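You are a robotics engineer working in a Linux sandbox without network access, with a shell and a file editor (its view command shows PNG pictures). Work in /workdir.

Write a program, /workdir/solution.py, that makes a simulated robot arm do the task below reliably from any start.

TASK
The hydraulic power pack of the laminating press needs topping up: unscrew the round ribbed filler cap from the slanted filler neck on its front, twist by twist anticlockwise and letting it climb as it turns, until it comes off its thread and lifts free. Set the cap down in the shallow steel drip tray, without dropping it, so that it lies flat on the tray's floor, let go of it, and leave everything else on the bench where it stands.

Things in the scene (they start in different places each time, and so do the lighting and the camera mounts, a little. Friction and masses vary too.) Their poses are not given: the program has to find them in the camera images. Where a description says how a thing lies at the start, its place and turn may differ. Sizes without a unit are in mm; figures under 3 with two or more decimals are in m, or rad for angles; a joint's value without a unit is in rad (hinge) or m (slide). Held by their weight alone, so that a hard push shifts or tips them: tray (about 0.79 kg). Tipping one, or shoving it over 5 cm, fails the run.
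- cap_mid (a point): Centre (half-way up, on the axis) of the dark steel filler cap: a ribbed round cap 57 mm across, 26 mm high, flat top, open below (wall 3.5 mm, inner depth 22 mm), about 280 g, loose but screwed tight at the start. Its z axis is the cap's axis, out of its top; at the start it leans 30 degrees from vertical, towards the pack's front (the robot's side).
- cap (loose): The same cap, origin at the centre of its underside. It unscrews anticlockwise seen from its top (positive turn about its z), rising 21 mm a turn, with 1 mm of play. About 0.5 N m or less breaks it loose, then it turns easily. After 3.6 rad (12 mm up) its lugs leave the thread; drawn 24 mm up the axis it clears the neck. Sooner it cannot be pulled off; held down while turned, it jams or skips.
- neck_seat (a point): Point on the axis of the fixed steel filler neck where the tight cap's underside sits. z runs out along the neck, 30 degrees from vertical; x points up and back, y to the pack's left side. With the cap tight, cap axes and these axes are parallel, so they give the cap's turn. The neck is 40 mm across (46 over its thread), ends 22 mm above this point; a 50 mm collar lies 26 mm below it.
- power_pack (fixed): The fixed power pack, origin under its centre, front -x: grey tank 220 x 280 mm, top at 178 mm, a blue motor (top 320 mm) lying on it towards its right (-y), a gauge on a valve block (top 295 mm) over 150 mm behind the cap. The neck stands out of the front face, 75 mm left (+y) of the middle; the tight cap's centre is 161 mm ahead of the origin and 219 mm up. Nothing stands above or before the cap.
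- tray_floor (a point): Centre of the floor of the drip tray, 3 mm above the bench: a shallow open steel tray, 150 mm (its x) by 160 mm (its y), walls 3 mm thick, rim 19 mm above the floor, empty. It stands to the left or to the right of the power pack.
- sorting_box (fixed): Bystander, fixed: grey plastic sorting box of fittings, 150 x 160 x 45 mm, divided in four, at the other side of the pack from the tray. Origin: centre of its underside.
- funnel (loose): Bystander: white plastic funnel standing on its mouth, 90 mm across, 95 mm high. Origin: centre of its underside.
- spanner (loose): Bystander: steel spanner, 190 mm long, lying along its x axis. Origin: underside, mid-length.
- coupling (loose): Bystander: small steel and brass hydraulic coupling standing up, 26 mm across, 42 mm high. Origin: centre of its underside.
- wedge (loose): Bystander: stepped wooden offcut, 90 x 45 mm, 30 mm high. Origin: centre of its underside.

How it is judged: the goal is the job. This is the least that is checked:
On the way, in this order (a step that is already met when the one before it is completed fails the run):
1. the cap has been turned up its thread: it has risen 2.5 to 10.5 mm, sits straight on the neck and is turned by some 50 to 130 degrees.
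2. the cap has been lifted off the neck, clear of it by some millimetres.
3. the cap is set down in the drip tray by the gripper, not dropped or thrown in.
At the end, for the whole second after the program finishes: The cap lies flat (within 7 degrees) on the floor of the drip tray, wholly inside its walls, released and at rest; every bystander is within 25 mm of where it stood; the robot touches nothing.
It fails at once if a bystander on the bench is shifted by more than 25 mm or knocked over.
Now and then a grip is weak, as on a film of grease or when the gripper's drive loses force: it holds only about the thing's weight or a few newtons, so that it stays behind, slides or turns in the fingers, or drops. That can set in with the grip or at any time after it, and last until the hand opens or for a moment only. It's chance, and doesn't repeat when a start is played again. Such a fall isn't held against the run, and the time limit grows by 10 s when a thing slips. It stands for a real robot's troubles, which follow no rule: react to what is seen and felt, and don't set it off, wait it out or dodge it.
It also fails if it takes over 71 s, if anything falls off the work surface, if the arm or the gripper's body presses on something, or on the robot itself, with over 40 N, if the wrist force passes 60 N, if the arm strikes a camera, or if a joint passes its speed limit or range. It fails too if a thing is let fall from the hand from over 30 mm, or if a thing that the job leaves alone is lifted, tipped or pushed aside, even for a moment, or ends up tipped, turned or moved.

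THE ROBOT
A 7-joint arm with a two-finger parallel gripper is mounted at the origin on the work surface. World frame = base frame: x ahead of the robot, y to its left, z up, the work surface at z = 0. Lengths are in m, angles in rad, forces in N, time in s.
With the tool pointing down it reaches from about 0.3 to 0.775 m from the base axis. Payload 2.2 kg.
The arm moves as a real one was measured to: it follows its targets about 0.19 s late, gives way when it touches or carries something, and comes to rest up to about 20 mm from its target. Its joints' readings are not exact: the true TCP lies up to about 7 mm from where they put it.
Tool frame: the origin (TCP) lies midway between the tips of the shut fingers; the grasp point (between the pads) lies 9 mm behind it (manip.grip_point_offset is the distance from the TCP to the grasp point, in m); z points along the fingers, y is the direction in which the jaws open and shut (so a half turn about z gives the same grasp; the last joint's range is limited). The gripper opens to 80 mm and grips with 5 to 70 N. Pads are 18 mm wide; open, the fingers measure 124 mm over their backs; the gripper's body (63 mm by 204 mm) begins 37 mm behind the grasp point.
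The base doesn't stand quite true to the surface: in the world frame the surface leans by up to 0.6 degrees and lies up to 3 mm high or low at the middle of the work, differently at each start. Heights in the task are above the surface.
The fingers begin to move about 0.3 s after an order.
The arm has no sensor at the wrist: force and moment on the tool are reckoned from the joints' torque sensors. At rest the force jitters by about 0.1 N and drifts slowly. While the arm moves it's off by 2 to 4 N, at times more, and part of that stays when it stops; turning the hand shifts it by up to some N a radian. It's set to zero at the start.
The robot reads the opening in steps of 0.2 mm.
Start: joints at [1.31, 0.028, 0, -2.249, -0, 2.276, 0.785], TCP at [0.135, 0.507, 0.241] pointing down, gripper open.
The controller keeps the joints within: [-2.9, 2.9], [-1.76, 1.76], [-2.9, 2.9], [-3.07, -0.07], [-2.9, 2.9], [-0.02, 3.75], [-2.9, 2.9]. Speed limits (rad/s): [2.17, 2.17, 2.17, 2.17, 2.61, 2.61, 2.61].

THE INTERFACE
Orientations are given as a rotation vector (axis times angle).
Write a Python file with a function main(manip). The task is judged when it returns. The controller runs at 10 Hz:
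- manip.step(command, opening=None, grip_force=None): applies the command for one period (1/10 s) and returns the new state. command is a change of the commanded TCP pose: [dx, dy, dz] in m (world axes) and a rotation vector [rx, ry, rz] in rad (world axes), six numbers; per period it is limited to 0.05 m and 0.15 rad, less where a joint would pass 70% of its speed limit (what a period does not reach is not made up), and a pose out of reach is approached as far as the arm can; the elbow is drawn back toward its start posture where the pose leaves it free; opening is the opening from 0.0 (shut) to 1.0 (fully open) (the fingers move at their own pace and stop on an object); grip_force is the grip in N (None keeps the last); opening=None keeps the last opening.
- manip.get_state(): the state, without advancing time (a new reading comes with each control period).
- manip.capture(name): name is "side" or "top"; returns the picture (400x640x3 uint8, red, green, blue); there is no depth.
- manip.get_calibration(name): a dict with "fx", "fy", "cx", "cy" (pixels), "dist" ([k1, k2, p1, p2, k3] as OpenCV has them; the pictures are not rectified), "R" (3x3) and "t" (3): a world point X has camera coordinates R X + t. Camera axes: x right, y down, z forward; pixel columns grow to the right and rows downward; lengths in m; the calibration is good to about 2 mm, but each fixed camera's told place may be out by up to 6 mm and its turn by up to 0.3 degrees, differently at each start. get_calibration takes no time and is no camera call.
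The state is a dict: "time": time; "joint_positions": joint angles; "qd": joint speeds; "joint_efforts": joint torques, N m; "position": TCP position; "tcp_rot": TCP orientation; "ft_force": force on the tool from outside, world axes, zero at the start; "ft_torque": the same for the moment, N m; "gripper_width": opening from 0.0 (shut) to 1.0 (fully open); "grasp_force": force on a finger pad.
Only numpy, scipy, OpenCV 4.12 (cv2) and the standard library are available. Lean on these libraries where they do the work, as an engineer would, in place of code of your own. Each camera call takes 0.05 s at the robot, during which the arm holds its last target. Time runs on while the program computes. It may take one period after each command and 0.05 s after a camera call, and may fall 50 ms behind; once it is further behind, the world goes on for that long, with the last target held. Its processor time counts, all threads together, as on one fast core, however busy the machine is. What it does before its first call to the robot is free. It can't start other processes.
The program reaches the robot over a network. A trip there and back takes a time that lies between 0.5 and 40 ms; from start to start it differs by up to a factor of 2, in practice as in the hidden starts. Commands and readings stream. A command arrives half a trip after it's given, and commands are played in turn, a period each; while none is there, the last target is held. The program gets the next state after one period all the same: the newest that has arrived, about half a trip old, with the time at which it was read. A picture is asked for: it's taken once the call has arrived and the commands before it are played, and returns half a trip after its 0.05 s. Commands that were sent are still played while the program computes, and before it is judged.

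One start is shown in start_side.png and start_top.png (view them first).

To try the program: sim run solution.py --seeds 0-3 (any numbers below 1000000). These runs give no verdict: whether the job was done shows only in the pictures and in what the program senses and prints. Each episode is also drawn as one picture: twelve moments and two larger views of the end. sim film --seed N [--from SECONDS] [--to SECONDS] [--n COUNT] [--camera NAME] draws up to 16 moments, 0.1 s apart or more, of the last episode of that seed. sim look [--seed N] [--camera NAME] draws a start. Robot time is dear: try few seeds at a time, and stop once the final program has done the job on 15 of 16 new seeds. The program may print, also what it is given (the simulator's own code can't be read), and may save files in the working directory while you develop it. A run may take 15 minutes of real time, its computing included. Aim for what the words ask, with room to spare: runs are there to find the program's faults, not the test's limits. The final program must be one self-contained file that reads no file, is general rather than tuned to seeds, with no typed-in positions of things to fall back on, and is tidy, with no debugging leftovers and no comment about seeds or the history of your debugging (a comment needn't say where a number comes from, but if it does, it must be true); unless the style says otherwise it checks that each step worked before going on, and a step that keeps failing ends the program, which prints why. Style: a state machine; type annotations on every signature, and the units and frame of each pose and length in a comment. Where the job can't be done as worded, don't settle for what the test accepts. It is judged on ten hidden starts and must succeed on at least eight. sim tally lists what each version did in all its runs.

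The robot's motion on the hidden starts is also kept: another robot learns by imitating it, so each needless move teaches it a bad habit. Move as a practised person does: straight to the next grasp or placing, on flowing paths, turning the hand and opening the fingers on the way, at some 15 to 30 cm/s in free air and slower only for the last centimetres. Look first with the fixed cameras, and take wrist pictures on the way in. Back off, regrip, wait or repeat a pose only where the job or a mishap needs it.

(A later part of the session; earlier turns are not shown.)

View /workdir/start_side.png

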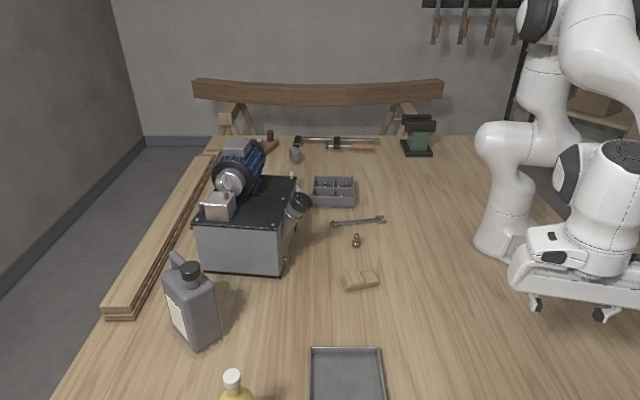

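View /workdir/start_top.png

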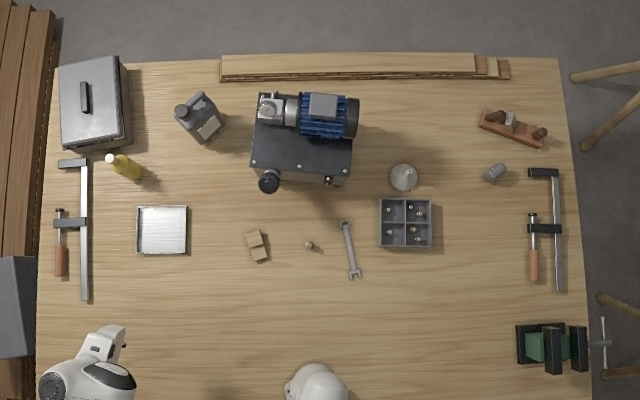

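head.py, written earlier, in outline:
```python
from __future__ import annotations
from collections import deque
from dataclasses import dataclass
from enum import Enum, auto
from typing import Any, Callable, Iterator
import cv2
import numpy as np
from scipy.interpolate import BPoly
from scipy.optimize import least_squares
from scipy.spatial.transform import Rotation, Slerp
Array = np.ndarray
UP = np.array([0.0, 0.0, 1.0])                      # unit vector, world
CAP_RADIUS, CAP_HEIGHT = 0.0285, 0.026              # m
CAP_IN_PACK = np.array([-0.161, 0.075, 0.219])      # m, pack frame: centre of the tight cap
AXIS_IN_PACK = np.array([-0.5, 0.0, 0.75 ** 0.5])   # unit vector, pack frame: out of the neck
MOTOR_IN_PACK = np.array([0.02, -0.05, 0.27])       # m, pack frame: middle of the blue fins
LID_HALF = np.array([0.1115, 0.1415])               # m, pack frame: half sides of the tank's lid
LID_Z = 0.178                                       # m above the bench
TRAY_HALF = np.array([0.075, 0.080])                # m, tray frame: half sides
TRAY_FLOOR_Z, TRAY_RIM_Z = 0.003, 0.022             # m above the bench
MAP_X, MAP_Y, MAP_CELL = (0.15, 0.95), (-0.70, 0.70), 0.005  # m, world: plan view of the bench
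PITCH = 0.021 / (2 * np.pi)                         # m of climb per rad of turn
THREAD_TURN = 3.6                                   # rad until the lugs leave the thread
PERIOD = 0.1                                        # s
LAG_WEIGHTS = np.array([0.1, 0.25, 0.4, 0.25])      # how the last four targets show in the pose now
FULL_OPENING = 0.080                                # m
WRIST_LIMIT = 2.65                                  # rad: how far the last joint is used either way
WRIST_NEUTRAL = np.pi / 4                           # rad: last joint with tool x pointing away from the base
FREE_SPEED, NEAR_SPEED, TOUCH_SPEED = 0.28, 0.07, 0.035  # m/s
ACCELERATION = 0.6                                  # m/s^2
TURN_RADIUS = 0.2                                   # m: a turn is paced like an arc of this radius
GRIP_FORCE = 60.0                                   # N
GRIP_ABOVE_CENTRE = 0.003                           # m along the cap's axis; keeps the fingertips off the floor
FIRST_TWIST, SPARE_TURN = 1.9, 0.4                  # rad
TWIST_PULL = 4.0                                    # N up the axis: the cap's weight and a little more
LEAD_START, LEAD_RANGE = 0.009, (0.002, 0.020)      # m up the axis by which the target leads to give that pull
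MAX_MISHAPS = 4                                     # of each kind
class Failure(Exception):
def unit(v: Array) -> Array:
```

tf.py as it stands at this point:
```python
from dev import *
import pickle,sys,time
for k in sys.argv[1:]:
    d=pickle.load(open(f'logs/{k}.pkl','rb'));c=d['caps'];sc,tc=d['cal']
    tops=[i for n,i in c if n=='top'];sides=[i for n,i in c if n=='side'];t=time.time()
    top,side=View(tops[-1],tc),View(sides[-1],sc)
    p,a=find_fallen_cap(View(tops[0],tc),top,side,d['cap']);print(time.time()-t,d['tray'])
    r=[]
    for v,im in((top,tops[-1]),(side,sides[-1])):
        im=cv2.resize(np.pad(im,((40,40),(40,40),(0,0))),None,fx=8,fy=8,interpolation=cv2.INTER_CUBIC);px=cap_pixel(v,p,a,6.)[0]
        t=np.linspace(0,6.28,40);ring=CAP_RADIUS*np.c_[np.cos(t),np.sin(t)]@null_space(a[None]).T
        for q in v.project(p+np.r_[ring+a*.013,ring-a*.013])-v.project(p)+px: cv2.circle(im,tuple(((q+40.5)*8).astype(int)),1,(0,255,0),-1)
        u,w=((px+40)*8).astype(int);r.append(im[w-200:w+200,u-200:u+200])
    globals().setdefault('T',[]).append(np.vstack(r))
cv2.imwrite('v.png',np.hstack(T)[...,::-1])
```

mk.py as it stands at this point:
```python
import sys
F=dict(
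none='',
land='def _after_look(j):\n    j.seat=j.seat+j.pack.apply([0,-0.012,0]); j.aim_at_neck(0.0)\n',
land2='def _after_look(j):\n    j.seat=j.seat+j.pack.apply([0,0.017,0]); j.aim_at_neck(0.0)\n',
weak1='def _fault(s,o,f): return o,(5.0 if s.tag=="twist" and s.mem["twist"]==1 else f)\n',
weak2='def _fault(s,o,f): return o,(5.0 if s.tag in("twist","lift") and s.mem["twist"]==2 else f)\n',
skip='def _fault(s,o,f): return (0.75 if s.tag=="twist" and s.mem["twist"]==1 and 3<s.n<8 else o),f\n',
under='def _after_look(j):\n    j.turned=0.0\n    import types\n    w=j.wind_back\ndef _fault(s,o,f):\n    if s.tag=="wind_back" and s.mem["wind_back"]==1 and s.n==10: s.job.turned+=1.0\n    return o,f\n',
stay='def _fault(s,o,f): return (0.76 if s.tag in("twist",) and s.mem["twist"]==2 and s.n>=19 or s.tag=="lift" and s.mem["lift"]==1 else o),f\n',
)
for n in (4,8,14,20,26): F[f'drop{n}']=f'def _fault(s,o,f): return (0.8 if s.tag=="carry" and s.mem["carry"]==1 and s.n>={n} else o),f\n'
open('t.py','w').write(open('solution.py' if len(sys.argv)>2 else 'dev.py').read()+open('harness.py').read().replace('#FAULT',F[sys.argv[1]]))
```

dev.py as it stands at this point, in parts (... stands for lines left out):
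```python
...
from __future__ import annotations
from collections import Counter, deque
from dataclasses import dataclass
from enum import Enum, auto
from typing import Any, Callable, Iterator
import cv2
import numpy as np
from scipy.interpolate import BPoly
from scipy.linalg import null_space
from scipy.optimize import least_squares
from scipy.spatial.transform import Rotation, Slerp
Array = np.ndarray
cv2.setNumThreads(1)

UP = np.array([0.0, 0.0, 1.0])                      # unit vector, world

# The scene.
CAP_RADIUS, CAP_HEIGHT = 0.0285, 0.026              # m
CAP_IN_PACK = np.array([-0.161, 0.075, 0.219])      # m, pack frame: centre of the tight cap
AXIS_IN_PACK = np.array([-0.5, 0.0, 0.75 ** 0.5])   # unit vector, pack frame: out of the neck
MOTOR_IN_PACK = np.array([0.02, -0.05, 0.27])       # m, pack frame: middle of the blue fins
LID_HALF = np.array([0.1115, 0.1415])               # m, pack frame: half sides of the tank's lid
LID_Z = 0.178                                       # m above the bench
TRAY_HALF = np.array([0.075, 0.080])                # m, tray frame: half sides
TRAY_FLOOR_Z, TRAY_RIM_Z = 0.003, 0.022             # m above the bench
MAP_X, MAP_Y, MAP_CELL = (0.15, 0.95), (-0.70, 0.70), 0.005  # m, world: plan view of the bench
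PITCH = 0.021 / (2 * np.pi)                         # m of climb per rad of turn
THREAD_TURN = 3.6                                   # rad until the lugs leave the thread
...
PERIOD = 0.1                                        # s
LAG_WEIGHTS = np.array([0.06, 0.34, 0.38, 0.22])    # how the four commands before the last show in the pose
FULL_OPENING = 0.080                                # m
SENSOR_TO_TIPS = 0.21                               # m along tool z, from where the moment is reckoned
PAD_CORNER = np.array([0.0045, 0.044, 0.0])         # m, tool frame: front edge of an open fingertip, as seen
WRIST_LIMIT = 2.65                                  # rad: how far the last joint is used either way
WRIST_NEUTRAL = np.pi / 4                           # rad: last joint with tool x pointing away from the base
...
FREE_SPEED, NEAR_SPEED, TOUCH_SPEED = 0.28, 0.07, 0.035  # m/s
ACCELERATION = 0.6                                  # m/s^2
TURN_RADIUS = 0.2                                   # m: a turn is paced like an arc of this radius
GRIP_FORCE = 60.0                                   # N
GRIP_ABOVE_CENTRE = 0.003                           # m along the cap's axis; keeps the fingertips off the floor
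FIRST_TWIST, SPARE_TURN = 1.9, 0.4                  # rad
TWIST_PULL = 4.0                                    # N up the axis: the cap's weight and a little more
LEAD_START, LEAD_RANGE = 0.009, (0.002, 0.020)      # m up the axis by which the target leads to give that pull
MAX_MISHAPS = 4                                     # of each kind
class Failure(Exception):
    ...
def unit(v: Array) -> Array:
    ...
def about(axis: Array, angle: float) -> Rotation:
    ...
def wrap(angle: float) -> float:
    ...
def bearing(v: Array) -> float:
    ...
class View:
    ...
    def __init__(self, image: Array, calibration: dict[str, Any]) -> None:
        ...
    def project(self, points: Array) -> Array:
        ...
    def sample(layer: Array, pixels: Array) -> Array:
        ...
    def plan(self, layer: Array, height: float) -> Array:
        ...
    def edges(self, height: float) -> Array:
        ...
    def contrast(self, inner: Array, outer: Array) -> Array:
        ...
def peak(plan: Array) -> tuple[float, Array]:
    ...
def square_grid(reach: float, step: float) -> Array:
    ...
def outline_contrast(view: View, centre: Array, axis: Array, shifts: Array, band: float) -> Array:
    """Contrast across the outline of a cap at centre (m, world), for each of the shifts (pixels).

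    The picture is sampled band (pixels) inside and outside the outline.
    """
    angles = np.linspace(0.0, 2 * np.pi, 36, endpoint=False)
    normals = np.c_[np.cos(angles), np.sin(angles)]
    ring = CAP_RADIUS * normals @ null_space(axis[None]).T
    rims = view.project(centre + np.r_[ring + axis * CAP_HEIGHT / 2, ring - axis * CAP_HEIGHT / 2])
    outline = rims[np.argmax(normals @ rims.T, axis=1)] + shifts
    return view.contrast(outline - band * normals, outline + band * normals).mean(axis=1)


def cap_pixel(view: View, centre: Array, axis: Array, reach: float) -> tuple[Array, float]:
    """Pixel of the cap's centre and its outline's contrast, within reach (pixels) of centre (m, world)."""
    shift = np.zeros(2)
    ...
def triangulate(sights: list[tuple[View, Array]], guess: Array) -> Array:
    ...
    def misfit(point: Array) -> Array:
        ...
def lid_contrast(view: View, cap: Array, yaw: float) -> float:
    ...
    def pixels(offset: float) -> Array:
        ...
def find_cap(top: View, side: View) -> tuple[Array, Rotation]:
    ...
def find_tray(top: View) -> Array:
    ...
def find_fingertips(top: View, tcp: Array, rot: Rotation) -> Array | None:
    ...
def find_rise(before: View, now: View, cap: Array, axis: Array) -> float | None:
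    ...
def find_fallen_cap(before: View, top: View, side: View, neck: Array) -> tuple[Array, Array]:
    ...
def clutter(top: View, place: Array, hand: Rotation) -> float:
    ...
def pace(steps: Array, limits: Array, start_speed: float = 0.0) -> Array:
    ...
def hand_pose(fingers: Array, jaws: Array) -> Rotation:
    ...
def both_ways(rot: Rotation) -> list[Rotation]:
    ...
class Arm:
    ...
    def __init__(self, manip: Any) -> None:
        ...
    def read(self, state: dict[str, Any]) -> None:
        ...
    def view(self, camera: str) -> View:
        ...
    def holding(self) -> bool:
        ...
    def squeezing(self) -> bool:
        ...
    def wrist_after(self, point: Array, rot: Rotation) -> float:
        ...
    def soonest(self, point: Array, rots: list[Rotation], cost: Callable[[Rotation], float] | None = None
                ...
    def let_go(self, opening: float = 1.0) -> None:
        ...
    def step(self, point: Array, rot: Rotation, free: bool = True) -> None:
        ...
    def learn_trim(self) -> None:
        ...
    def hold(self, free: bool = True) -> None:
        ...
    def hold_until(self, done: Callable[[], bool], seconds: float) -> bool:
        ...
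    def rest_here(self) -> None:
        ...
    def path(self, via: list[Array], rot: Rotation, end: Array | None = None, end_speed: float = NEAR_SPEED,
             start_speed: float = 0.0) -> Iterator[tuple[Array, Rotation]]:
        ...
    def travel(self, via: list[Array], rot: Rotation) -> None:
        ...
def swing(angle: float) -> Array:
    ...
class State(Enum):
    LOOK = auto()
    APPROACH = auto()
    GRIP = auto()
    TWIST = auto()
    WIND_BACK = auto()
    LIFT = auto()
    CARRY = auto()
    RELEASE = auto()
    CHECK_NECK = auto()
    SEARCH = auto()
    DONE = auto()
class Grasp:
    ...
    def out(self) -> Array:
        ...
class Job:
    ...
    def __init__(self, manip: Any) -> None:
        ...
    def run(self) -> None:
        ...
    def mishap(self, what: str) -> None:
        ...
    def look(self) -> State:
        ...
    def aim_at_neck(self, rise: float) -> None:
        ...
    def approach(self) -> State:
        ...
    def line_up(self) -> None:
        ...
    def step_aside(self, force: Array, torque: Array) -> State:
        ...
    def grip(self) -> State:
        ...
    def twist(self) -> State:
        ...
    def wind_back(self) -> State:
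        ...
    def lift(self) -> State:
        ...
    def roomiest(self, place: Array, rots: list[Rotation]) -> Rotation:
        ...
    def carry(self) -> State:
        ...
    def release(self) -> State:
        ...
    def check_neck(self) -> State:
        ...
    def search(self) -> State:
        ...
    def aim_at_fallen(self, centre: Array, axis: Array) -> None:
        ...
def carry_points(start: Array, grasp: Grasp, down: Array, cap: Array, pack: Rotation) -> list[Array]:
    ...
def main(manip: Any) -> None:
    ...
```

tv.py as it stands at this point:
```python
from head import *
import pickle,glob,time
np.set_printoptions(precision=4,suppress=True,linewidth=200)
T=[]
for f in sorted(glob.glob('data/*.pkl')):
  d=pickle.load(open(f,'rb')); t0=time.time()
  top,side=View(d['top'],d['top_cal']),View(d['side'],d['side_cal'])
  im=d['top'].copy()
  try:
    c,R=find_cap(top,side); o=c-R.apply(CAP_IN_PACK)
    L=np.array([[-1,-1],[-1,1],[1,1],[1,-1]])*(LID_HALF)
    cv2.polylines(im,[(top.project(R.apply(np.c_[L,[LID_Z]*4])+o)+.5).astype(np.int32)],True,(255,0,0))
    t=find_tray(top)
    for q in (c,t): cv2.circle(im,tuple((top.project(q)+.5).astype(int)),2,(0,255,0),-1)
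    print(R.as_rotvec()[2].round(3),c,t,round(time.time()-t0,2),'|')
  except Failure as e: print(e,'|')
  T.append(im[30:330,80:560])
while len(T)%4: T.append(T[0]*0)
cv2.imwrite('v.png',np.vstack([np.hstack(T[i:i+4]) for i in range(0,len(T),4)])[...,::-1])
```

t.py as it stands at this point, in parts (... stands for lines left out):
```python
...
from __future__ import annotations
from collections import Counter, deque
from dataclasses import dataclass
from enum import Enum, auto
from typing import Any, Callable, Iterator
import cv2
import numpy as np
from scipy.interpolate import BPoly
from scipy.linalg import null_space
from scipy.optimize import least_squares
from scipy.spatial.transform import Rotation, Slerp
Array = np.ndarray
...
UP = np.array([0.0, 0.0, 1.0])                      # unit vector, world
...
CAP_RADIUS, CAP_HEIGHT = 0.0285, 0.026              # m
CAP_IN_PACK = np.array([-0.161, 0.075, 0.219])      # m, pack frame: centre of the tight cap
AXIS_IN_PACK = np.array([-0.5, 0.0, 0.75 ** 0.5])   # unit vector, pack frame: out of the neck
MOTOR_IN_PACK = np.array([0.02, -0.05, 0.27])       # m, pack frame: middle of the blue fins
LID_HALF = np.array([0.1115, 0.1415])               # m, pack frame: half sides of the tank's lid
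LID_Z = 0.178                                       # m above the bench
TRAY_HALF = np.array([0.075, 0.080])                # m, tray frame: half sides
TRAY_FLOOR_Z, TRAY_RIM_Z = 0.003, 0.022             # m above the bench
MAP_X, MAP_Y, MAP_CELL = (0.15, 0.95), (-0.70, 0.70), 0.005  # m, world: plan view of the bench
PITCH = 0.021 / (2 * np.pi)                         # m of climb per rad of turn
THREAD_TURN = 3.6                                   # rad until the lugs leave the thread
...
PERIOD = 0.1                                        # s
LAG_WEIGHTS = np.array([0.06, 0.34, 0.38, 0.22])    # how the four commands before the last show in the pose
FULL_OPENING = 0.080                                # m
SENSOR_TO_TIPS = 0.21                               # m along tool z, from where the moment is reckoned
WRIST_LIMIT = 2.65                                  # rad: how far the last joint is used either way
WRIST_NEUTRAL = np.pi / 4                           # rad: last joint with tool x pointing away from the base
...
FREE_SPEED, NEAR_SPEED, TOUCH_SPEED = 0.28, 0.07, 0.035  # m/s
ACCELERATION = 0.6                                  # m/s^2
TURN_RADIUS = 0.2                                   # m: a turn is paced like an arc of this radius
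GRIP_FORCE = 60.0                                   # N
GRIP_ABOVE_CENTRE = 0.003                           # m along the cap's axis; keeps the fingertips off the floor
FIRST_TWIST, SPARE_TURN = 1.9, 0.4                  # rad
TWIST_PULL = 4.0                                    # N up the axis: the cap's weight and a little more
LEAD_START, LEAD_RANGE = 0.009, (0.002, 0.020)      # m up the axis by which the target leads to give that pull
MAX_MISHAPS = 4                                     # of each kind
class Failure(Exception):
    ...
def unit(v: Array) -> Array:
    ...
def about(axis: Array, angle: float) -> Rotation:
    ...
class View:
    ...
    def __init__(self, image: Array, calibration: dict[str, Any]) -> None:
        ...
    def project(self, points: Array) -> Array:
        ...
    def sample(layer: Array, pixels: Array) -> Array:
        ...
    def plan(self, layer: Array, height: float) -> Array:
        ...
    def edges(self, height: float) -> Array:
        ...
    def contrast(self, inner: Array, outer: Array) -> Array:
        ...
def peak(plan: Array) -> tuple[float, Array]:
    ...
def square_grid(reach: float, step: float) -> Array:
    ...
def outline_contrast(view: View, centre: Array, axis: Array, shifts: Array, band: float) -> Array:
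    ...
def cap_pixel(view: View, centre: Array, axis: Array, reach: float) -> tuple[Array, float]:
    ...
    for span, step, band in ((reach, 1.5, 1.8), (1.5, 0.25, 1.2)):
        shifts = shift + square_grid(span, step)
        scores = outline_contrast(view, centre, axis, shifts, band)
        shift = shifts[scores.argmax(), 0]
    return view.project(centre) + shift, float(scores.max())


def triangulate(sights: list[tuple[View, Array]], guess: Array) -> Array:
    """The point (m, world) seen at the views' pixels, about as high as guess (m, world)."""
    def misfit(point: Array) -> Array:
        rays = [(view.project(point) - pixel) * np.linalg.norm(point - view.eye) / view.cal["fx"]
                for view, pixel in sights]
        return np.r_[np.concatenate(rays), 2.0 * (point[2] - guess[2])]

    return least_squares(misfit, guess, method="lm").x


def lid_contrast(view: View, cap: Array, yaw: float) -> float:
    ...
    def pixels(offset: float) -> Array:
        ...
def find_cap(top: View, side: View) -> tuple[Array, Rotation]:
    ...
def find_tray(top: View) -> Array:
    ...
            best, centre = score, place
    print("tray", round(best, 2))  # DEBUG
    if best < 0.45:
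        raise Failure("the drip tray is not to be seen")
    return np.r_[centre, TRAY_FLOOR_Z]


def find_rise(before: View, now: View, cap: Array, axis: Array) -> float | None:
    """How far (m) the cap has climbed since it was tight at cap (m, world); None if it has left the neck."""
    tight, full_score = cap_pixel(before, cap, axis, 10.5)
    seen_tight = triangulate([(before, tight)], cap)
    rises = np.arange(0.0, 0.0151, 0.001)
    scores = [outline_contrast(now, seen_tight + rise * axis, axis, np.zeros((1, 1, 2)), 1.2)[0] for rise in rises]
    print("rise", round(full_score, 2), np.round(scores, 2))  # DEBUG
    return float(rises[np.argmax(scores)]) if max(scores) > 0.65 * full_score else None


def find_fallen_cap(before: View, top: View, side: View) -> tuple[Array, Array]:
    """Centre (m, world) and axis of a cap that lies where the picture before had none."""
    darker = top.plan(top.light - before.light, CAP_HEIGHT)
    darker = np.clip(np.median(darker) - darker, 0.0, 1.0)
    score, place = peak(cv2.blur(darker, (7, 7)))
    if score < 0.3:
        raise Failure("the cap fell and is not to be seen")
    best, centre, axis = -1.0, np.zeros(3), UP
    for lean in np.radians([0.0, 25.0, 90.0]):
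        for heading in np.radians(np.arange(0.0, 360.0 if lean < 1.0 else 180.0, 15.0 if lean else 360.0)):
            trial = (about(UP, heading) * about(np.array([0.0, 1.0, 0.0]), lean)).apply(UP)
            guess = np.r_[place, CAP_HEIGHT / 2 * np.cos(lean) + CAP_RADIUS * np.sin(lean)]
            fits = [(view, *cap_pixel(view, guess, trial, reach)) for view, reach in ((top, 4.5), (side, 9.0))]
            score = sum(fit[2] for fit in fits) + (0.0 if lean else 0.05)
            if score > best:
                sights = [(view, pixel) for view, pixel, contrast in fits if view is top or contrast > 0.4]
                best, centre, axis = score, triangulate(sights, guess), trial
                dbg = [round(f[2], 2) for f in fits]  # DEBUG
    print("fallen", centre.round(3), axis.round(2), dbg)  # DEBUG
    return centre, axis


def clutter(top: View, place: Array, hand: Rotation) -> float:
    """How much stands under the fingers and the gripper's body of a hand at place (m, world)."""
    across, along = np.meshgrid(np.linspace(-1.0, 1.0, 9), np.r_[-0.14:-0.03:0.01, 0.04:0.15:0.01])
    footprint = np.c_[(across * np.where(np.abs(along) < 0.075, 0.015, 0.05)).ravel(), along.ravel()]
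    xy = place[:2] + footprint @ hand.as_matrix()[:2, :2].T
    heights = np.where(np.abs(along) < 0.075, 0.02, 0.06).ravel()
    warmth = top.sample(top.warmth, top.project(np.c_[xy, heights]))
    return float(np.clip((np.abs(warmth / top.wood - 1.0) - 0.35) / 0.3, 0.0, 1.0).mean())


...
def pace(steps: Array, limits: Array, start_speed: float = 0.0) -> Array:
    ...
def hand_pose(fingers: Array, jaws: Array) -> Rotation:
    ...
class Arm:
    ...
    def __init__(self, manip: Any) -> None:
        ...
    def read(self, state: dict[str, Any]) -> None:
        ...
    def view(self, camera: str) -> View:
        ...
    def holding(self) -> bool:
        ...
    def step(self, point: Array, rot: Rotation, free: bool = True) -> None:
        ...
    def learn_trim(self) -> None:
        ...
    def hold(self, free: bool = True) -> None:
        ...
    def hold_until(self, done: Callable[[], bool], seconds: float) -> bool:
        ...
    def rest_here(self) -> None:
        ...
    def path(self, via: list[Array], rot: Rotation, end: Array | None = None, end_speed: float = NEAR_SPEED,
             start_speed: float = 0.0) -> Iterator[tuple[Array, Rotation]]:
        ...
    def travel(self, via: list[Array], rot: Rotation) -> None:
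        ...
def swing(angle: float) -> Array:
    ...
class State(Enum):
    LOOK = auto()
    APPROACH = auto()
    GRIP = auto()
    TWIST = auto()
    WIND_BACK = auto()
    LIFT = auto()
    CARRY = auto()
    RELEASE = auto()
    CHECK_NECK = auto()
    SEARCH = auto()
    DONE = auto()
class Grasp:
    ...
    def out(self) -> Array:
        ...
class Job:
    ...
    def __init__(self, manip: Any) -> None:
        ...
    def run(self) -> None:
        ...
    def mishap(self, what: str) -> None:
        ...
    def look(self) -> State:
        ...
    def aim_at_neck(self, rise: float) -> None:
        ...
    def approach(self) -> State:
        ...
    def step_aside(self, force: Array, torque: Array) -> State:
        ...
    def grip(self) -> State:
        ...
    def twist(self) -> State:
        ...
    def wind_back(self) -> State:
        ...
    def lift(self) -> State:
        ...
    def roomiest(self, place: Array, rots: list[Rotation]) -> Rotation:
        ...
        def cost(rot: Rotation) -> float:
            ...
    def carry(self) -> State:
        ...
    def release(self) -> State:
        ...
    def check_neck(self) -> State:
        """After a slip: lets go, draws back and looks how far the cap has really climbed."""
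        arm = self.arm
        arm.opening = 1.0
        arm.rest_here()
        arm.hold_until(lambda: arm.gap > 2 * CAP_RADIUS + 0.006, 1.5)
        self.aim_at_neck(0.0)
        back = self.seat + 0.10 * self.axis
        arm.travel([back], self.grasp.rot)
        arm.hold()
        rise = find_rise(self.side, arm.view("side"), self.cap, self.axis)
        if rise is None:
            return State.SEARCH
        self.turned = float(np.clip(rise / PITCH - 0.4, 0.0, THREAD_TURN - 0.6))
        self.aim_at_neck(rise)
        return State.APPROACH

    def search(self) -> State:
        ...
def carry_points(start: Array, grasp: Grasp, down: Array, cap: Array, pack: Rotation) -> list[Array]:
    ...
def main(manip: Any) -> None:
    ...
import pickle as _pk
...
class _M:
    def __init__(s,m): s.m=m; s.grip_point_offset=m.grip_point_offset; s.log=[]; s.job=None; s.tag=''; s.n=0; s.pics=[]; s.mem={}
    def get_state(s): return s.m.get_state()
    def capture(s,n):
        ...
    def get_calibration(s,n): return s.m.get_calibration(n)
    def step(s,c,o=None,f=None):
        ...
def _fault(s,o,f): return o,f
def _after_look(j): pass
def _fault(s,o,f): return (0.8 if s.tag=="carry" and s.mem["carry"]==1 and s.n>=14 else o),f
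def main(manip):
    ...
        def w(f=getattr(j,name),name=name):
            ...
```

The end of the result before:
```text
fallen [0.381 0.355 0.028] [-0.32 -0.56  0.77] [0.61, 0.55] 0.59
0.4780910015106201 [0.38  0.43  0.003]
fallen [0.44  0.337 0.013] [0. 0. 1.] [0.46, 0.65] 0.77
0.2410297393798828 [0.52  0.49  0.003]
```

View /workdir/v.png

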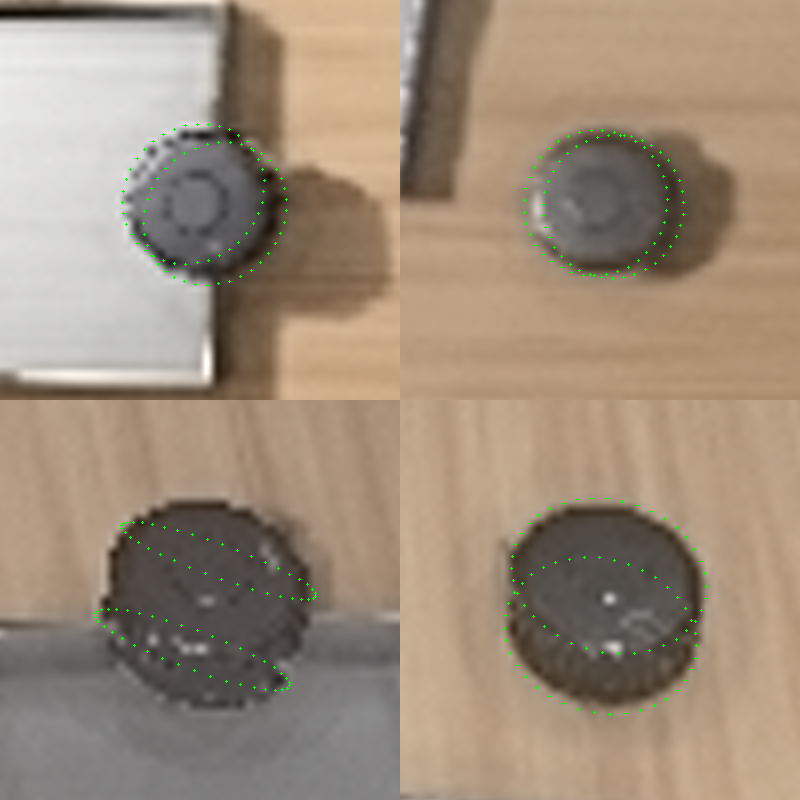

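```bash
cd /workdir; python3 - <<'E'
s=open('dev.py').read()
i=s.index("    angles = np.linspace(0.0, 2 * np.pi, 36");j=s.index("    return view.contrast(outline - band")
s=s[:i]+'''    angles = np.linspace(0.0, 2 * np.pi, 36, endpoint=False)
    ring = (CAP_RADIUS - CAP_ROUNDING) * np.c_[np.cos(angles), np.sin(angles)] @ null_space(axis[None]).T
    half = axis * (CAP_HEIGHT / 2 - CAP_ROUNDING)
    hull = cv2.convexHull(view.project(centre + np.r_[ring + half, ring - half]).astype(np.float32))[:, 0]
    hull = np.r_[hull, hull[:1]]
    run = np.r_[0.0, np.cumsum(np.linalg.norm(np.diff(hull, axis=0), axis=1))]
    outline = np.stack([np.interp(angles / (2 * np.pi) * run[-1], run, column) for column in hull.T], axis=1)
    tangents = np.roll(outline, -1, axis=0) - np.roll(outline, 1, axis=0)
    normals = tangents[:, ::-1] * [1.0, -1.0] / np.linalg.norm(tangents, axis=1, keepdims=True)
    outline = outline + shifts
'''+s[j:]
s=s.replace("CAP_IN_PACK = np","CAP_ROUNDING = 0.0007                               # m by which its rounded edges shrink its outline\nCAP_IN_PACK = np",1)
open('dev.py','w').write(s)
E
sed -i 's/from head import/from dev import/' tv.py; python3 tv.py | tr '\n' ' ' | tr '|' '\n'; python3 tf.py 3919 40411
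```

View /workdir/v.png

```text
cap [0.8, 0.58] lid 0.49 0.044 [-1.2  0.4  0. ] tray 0.81 -0.109 [0.5707 0.2112 0.219 ] [ 0.485 -0.35   0.003] 0.35 
 cap [0.78, 0.6] lid 0.56 0.028 [ 3.3 -0.2  0. ] tray 0.87 -0.161 [0.5406 0.0385 0.219 ] [0.435 0.48  0.003] 0.33 
 cap [0.74, 0.46] lid 0.53 0.036 [-7.2  3.1  0. ] tray 0.84 -0.271 [0.5171 0.0442 0.2189] [ 0.41  -0.505  0.003] 0.32 
 cap [0.77, 0.5] lid 0.48 -0.0 [0.6 0.7 0. ] tray 0.78 -0.187 [0.4897 0.2471 0.2189] [0.47  0.465 0.003] 0.31 
 cap [0.71, 0.69] lid 0.5 0.032 [ 6.  -5.2  0. ] tray 0.86 0.222 [ 0.5569 -0.1144  0.2192] [0.435 0.395 0.003] 0.31 
 cap [0.58, 0.78] lid 0.53 -0.008 [-0.1 -3.   0. ] tray 0.84 -0.073 [ 0.4847 -0.0267  0.2192] [ 0.325 -0.4    0.003] 0.31 
 cap [0.8, 0.46] lid 0.63 0.056 [ 0.7 13.8  0. ] tray 0.86 -0.233 [ 0.5479 -0.0179  0.218 ] [ 0.375 -0.335  0.003] 0.35 
 cap [0.6, 0.56] lid 0.53 0.028 [ 4.  -3.3  0. ] tray 0.82 0.273 [ 0.4715 -0.0303  0.2192] [0.39  0.23  0.003] 0.38 
 cap [0.66, 0.57] lid 0.45 0.012 [-7.1 -5.4  0. ] tray 0.86 -0.135 [0.5726 0.0626 0.2195] [0.515 0.32  0.003] 0.36 
 cap [0.78, 0.37] lid 0.44 0.008 [13.3 -0.6  0. ] tray 0.86 -0.283 [ 0.5126 -0.0118  0.2188] [0.38  0.43  0.003] 0.32 
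 cap [0.64, 0.31] lid 0.4 0.008 [-1.3  7.5  0. ] tray 0.82 -0.218 [0.562  0.1234 0.2184] [0.52  0.49  0.003] 0.32 
 cap [0.83, 0.65] lid 0.61 0.016 [-4.5 -7.1  0. ] tray 0.86 0.175 [ 0.5253 -0.0068  0.2196] [ 0.43  -0.495  0.003] 0.33 
 cap [0.63, 0.45] lid 0.38 -0.012 [-4.2  4.7  0. ] tray 0.86 -0.271 [0.5777 0.2211 0.2187] [0.41  0.455 0.003] 0.32 
 cap [0.76, 0.53] lid 0.53 0.036 [-2.2 19.5  0. ] tray 0.89 0.185 [0.5181 0.0474 0.2176] [ 0.435 -0.32   0.003] 0.36 
 cap [0.81, 0.62] lid 0.64 -0.012 [-1.7  5.2  0. ] tray 0.83 0.046 [0.471  0.0858 0.2186] [ 0.46  -0.395  0.003] 0.51 
 cap [0.69, 0.43] lid 0.46 0.02 [4.  5.7 0. ] tray 0.83 -0.249 [0.5642 0.055  0.2185] [0.58  0.35  0.003] 0.49 
 fallen [0.379 0.352 0.015] [0. 0. 1.] [0.58, 0.53] 0.59
0.39072537422180176 [0.38  0.43  0.003]
fallen [0.441 0.336 0.013] [0. 0. 1.] [0.46, 0.67] 0.77
0.387315034866333 [0.52  0.49  0.003]
```

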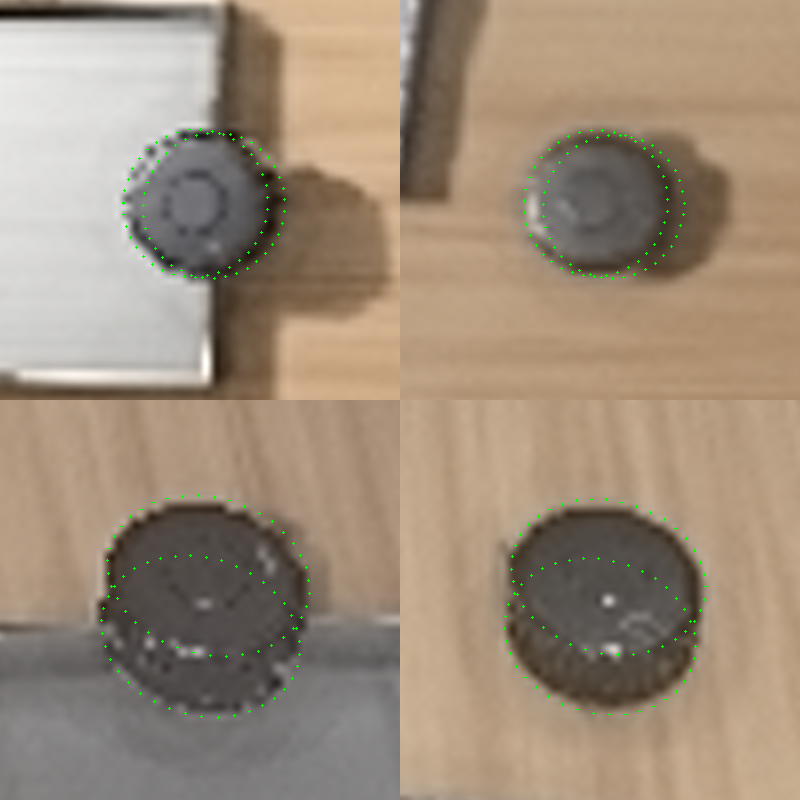

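```bash
cd /workdir; python3 - <<'E'
s=open('dev.py').read()
def rep(a,b):
    global s
    assert s.count(a)==1,a
    s=s.replace(a,b)
def between(a,b,new):
    global s
    i=s.index(a);j=s.index(b,i);s=s[:i]+new+s[j:]
rep('''def triangulate(sights: list[tuple[View, Array]], guess: Array) -> Array:
    """The point (m, world) seen at the views' pixels, about as high as guess (m, world)."""''','''def triangulate(sights: list[tuple[View, Array]], guess: Array, trust: float = 2.0) -> Array:
    """The point (m, world) seen at the views' pixels; trust weighs the height of guess (m, world) against them."""''')
rep("2.0 * (point[2]","trust * (point[2]")
between("def find_rise","def find_fallen",'''def find_rise(before: list[View], now: list[View], cap: Array, axis: Array) -> float | None:
    """How far (m) the cap has climbed since it was tight at cap (m, world); None if it has left the neck.

    The top view comes first in each list.
    """
    rises = np.arange(0.0, 0.0141, 0.001)
    scores = []
    for old, new in zip(before, now):
        pixel, full = cap_pixel(old, cap, axis, 10.5)
        tight = triangulate([(old, pixel)], cap)
        scores.append([outline_contrast(new, tight + rise * axis, axis, square_grid(0.25, 0.25), 1.2).max() / full
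                       for rise in rises])
    print("rise", np.round(scores, 2))  # DEBUG
    return float(rises[np.sum(scores, axis=0).argmax()]) if max(scores[0]) > 0.65 else None


''')
rep('find_rise(self.side, arm.view("side"), self.cap','find_rise([self.top, self.side], [arm.view("top"), arm.view("side")], self.cap')
rep("(side, 9.0)","(side, 13.5)")
between('    print("fallen"',"def clutter",'''    resting, stereo = triangulate(sights, guess), triangulate(sights, guess, 0.1)
    print("fallen", resting.round(3), stereo.round(3), axis.round(2), dbg, round(plan.max(), 2))  # DEBUG
    lies_on_something = stereo[2] - guess[2] > 0.011
    return (stereo if lies_on_something else resting), axis


''')
open('dev.py','w').write(s)
E
python3 tf.py 3919 40411
python3 - <<'E'
from dev import *
import pickle,glob
for f in ['3919','40411','787']:
    d=pickle.load(open(f'logs/{f}.pkl','rb'));sc,tc=d['cal'];c=d['caps']
    print(find_rise([View(c[0][1],tc),View(c[1][1],sc)],[View(d['end'][1],tc),View(d['end'][0],sc)],d['cap'],-Rotation.from_rotvec(d['Rg']).apply(UP)))
E
cat > r.sh <<'E'
python3 mk.py $1 $3; echo "=== $1"; sim run t.py --seeds $2 | grep -v '^. run\|    cap \[\|    tray'
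E
sh r.sh skip 12; sh r.sh stay 13; sh r.sh drop14 11; sh r.sh drop4 14
```

```text
fallen [0.379 0.352 0.015] [0.38  0.354 0.026] [0. 0. 1.] [0.58, 0.53] 0.59
0.3654294013977051 [0.38  0.43  0.003]
fallen [0.441 0.336 0.013] [0.441 0.335 0.009] [0. 0. 1.] [0.46, 0.67] 0.77
0.29382777214050293 [0.52  0.49  0.003]
rise [[ 0.22  0.21  0.2   0.2   0.19  0.18  0.16  0.14  0.13  0.11  0.09  0.07
   0.05  0.04  0.03]
 [-0.11 -0.16 -0.22 -0.29 -0.32 -0.31 -0.3  -0.3  -0.29 -0.28 -0.26 -0.26
  -0.27 -0.27 -0.27]]
None
rise [[0.19 0.19 0.18 0.18 0.18 0.18 0.17 0.16 0.16 0.15 0.14 0.15 0.14 0.15
  0.15]
 [0.07 0.08 0.09 0.1  0.12 0.14 0.18 0.24 0.27 0.28 0.28 0.26 0.24 0.21
  0.2 ]]
None
rise [[ 0.24  0.24  0.24  0.23  0.22  0.21  0.19  0.17  0.15  0.13  0.11  0.1
   0.08  0.06  0.05]
 [ 0.1   0.02 -0.02 -0.01  0.02  0.06  0.09  0.12  0.14  0.17  0.18  0.19
   0.2   0.21  0.22]]
None
=== skip
seed 12: ran (20.78 s, 0.23 s of it while the program computed)
  peaks (forces smoothed over 0.04 s; joint_speed as a share of its limit): {'wrist_N': 9.13, 'joint_speed': 0.64}
  printed:
      0.0 s  LOOK
      0.0 s  APPROACH
    tips 0.96 [-4.3  3.3 -0.2]
       aim [ 4.3  2.4 -0.7]
      3.8 s  GRIP
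      4.1 s  TWIST
    slip False True 0.05904 0.0 0.3372917580933108
      4.8 s  mishap: the cap slipped while it was turned
       seat [ 4.3  2.4 -0.7] q7 1.89
      4.8 s  CHECK_NECK
    rise [[0.97 0.98 0.98 0.98 0.97 0.97 0.97 0.96 0.93 0.89 0.84 0.8  0.75 0.7
      0.66]
     [1.13 1.14 1.12 1.08 0.97 0.86 0.73 0.58 0.41 0.31 0.29 0.29 0.29 0.31
      0.32]]
      5.9 s  APPROACH
       aim [ 4.3  2.4 -0.7]
      7.7 s  GRIP
      8.0 s  TWIST
       seat [-0.4 -3.5 -0.7] q7 0.42
      9.9 s  WIND_BACK
     12.5 s  GRIP
     12.8 s  TWIST
       seat [-0.6 -4.7 -0.7] q7 0.2
     14.8 s  LIFT
     15.4 s  CARRY
       down [ 0.6  0.8 13.6] q7 -0.03 tilt 0.2
     18.1 s  RELEASE
    key 23439 [0.49  0.247 0.219] -0.19 [0.47  0.465 0.003]
seed 12 drawn, picture: /workdir/pics/film_30_12.png
=== stay
seed 13: ran (24.62 s, 0.23 s of it while the program computed)
  peaks (forces smoothed over 0.04 s; joint_speed as a share of its limit): {'wrist_N': 10.92, 'joint_speed': 0.56}
  printed:
      0.0 s  LOOK
      0.0 s  APPROACH
    tips 0.76 [ 0.   1.5 -0.1]
       aim [ 3.   0.4 -1.3]
      4.3 s  GRIP
      4.6 s  TWIST
       seat [ 1.6 -4.4 -1.3] q7 -0.23
      6.5 s  WIND_BACK
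      9.1 s  GRIP
      9.4 s  TWIST
       seat [ 0.7 -5.4 -1.3] q7 -0.44
     11.4 s  LIFT
     11.9 s  CARRY
     12.4 s  mishap: the cap left the fingers
       down [   9.2 -216.7  292.7] q7 -0.62 tilt 26.3
     12.4 s  CHECK_NECK
    rise [[0.83 0.86 0.88 0.9  0.91 0.93 0.94 0.95 0.96 0.96 0.97 0.97 0.97 0.97
      0.97]
     [0.4  0.44 0.52 0.64 0.76 0.88 0.99 1.07 1.11 1.14 1.14 1.14 1.14 1.08
      0.97]]
     15.2 s  APPROACH
       aim [ 0.7 -5.4 -1.3]
     17.2 s  GRIP
     17.5 s  TWIST
       seat [ 3.6 -5.8 -1.3] q7 0.64
     18.7 s  LIFT
     19.2 s  CARRY
       down [ 0.5  0.4 13.8] q7 -0.23 tilt 0.3
     22.0 s  RELEASE
    key 3678 [0.573 0.063 0.22 ] -0.13 [0.515 0.32  0.003]
seed 13 drawn, picture: /workdir/pics/film_31_13.png
=== drop14
seed 11: ran (25.03 s, 0.17 s of it while the program computed)
  peaks (forces smoothed over 0.04 s; joint_speed as a share of its limit): {'wrist_N': 9.25, 'joint_speed': 0.54}
  printed:
      0.0 s  LOOK
      0.0 s  APPROACH
    tips 0.88 [-10.7  -0.6   0.1]
       aim [ 3.7 -1.9 -0.8]
      4.2 s  GRIP
      4.5 s  TWIST
       seat [ 1.1 -6.6 -0.8] q7 -0.1
      6.4 s  WIND_BACK
      9.0 s  GRIP
      9.3 s  TWIST
       seat [ 0.5 -7.3 -0.8] q7 -0.32
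     11.3 s  LIFT
     11.9 s  CARRY
     13.7 s  mishap: the cap left the fingers
       down [  5.5 -75.1 198.8] q7 0.08 tilt 5.7
     13.7 s  SEARCH
    fallen [0.379 0.352 0.015] [0.38  0.354 0.027] [0. 0. 1.] [0.6, 0.54] 0.6
     16.0 s  APPROACH
       aim [ 7.   2.1 -1. ]
     19.2 s  GRIP
     19.5 s  LIFT
     20.4 s  CARRY
       down [ 3.4  2.5 13.3] q7 0.06 tilt 0.5
     22.4 s  RELEASE
    key 3919 [ 0.512 -0.011  0.219] -0.28 [0.38  0.43  0.003]
seed 11 drawn, picture: /workdir/pics/film_32_11.png
=== drop4
seed 14: ran (27.02 s, 0.34 s of it while the program computed)
  peaks (forces smoothed over 0.04 s; joint_speed as a share of its limit): {'wrist_N': 9.96, 'joint_speed': 0.55}
  printed:
      0.0 s  LOOK
      0.0 s  APPROACH
    tips 0.78 [-9.   3.4  0.1]
       aim [ 4.1  4.6 -0.6]
      4.7 s  GRIP
      5.0 s  TWIST
       seat [ 5.3  3.2 -0.6] q7 -2.15
      6.9 s  WIND_BACK
      9.5 s  GRIP
      9.8 s  TWIST
       seat [ 4.4  4.1 -0.6] q7 -2.26
     11.8 s  LIFT
     12.3 s  CARRY
     13.1 s  mishap: the cap left the fingers
       down [  45.6 -398.1  299.9] q7 -1.58 tilt 24.4
     13.1 s  SEARCH
    fallen [0.543 0.11  0.013] [0.542 0.11  0.015] [0. 0. 1.] [0.81, 0.79] 1.02
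     16.0 s  APPROACH
       aim [-2.1  5.  -2.7]
     20.3 s  GRIP
     20.6 s  LIFT
     21.3 s  CARRY
       down [ 1.4  1.1 14.4] q7 0.28 tilt 0.5
     24.4 s  RELEASE
    key 31665 [ 0.557 -0.114  0.219] 0.22 [0.435 0.395 0.003]
seed 14 drawn, picture: /workdir/pics/film_33_14.png
```

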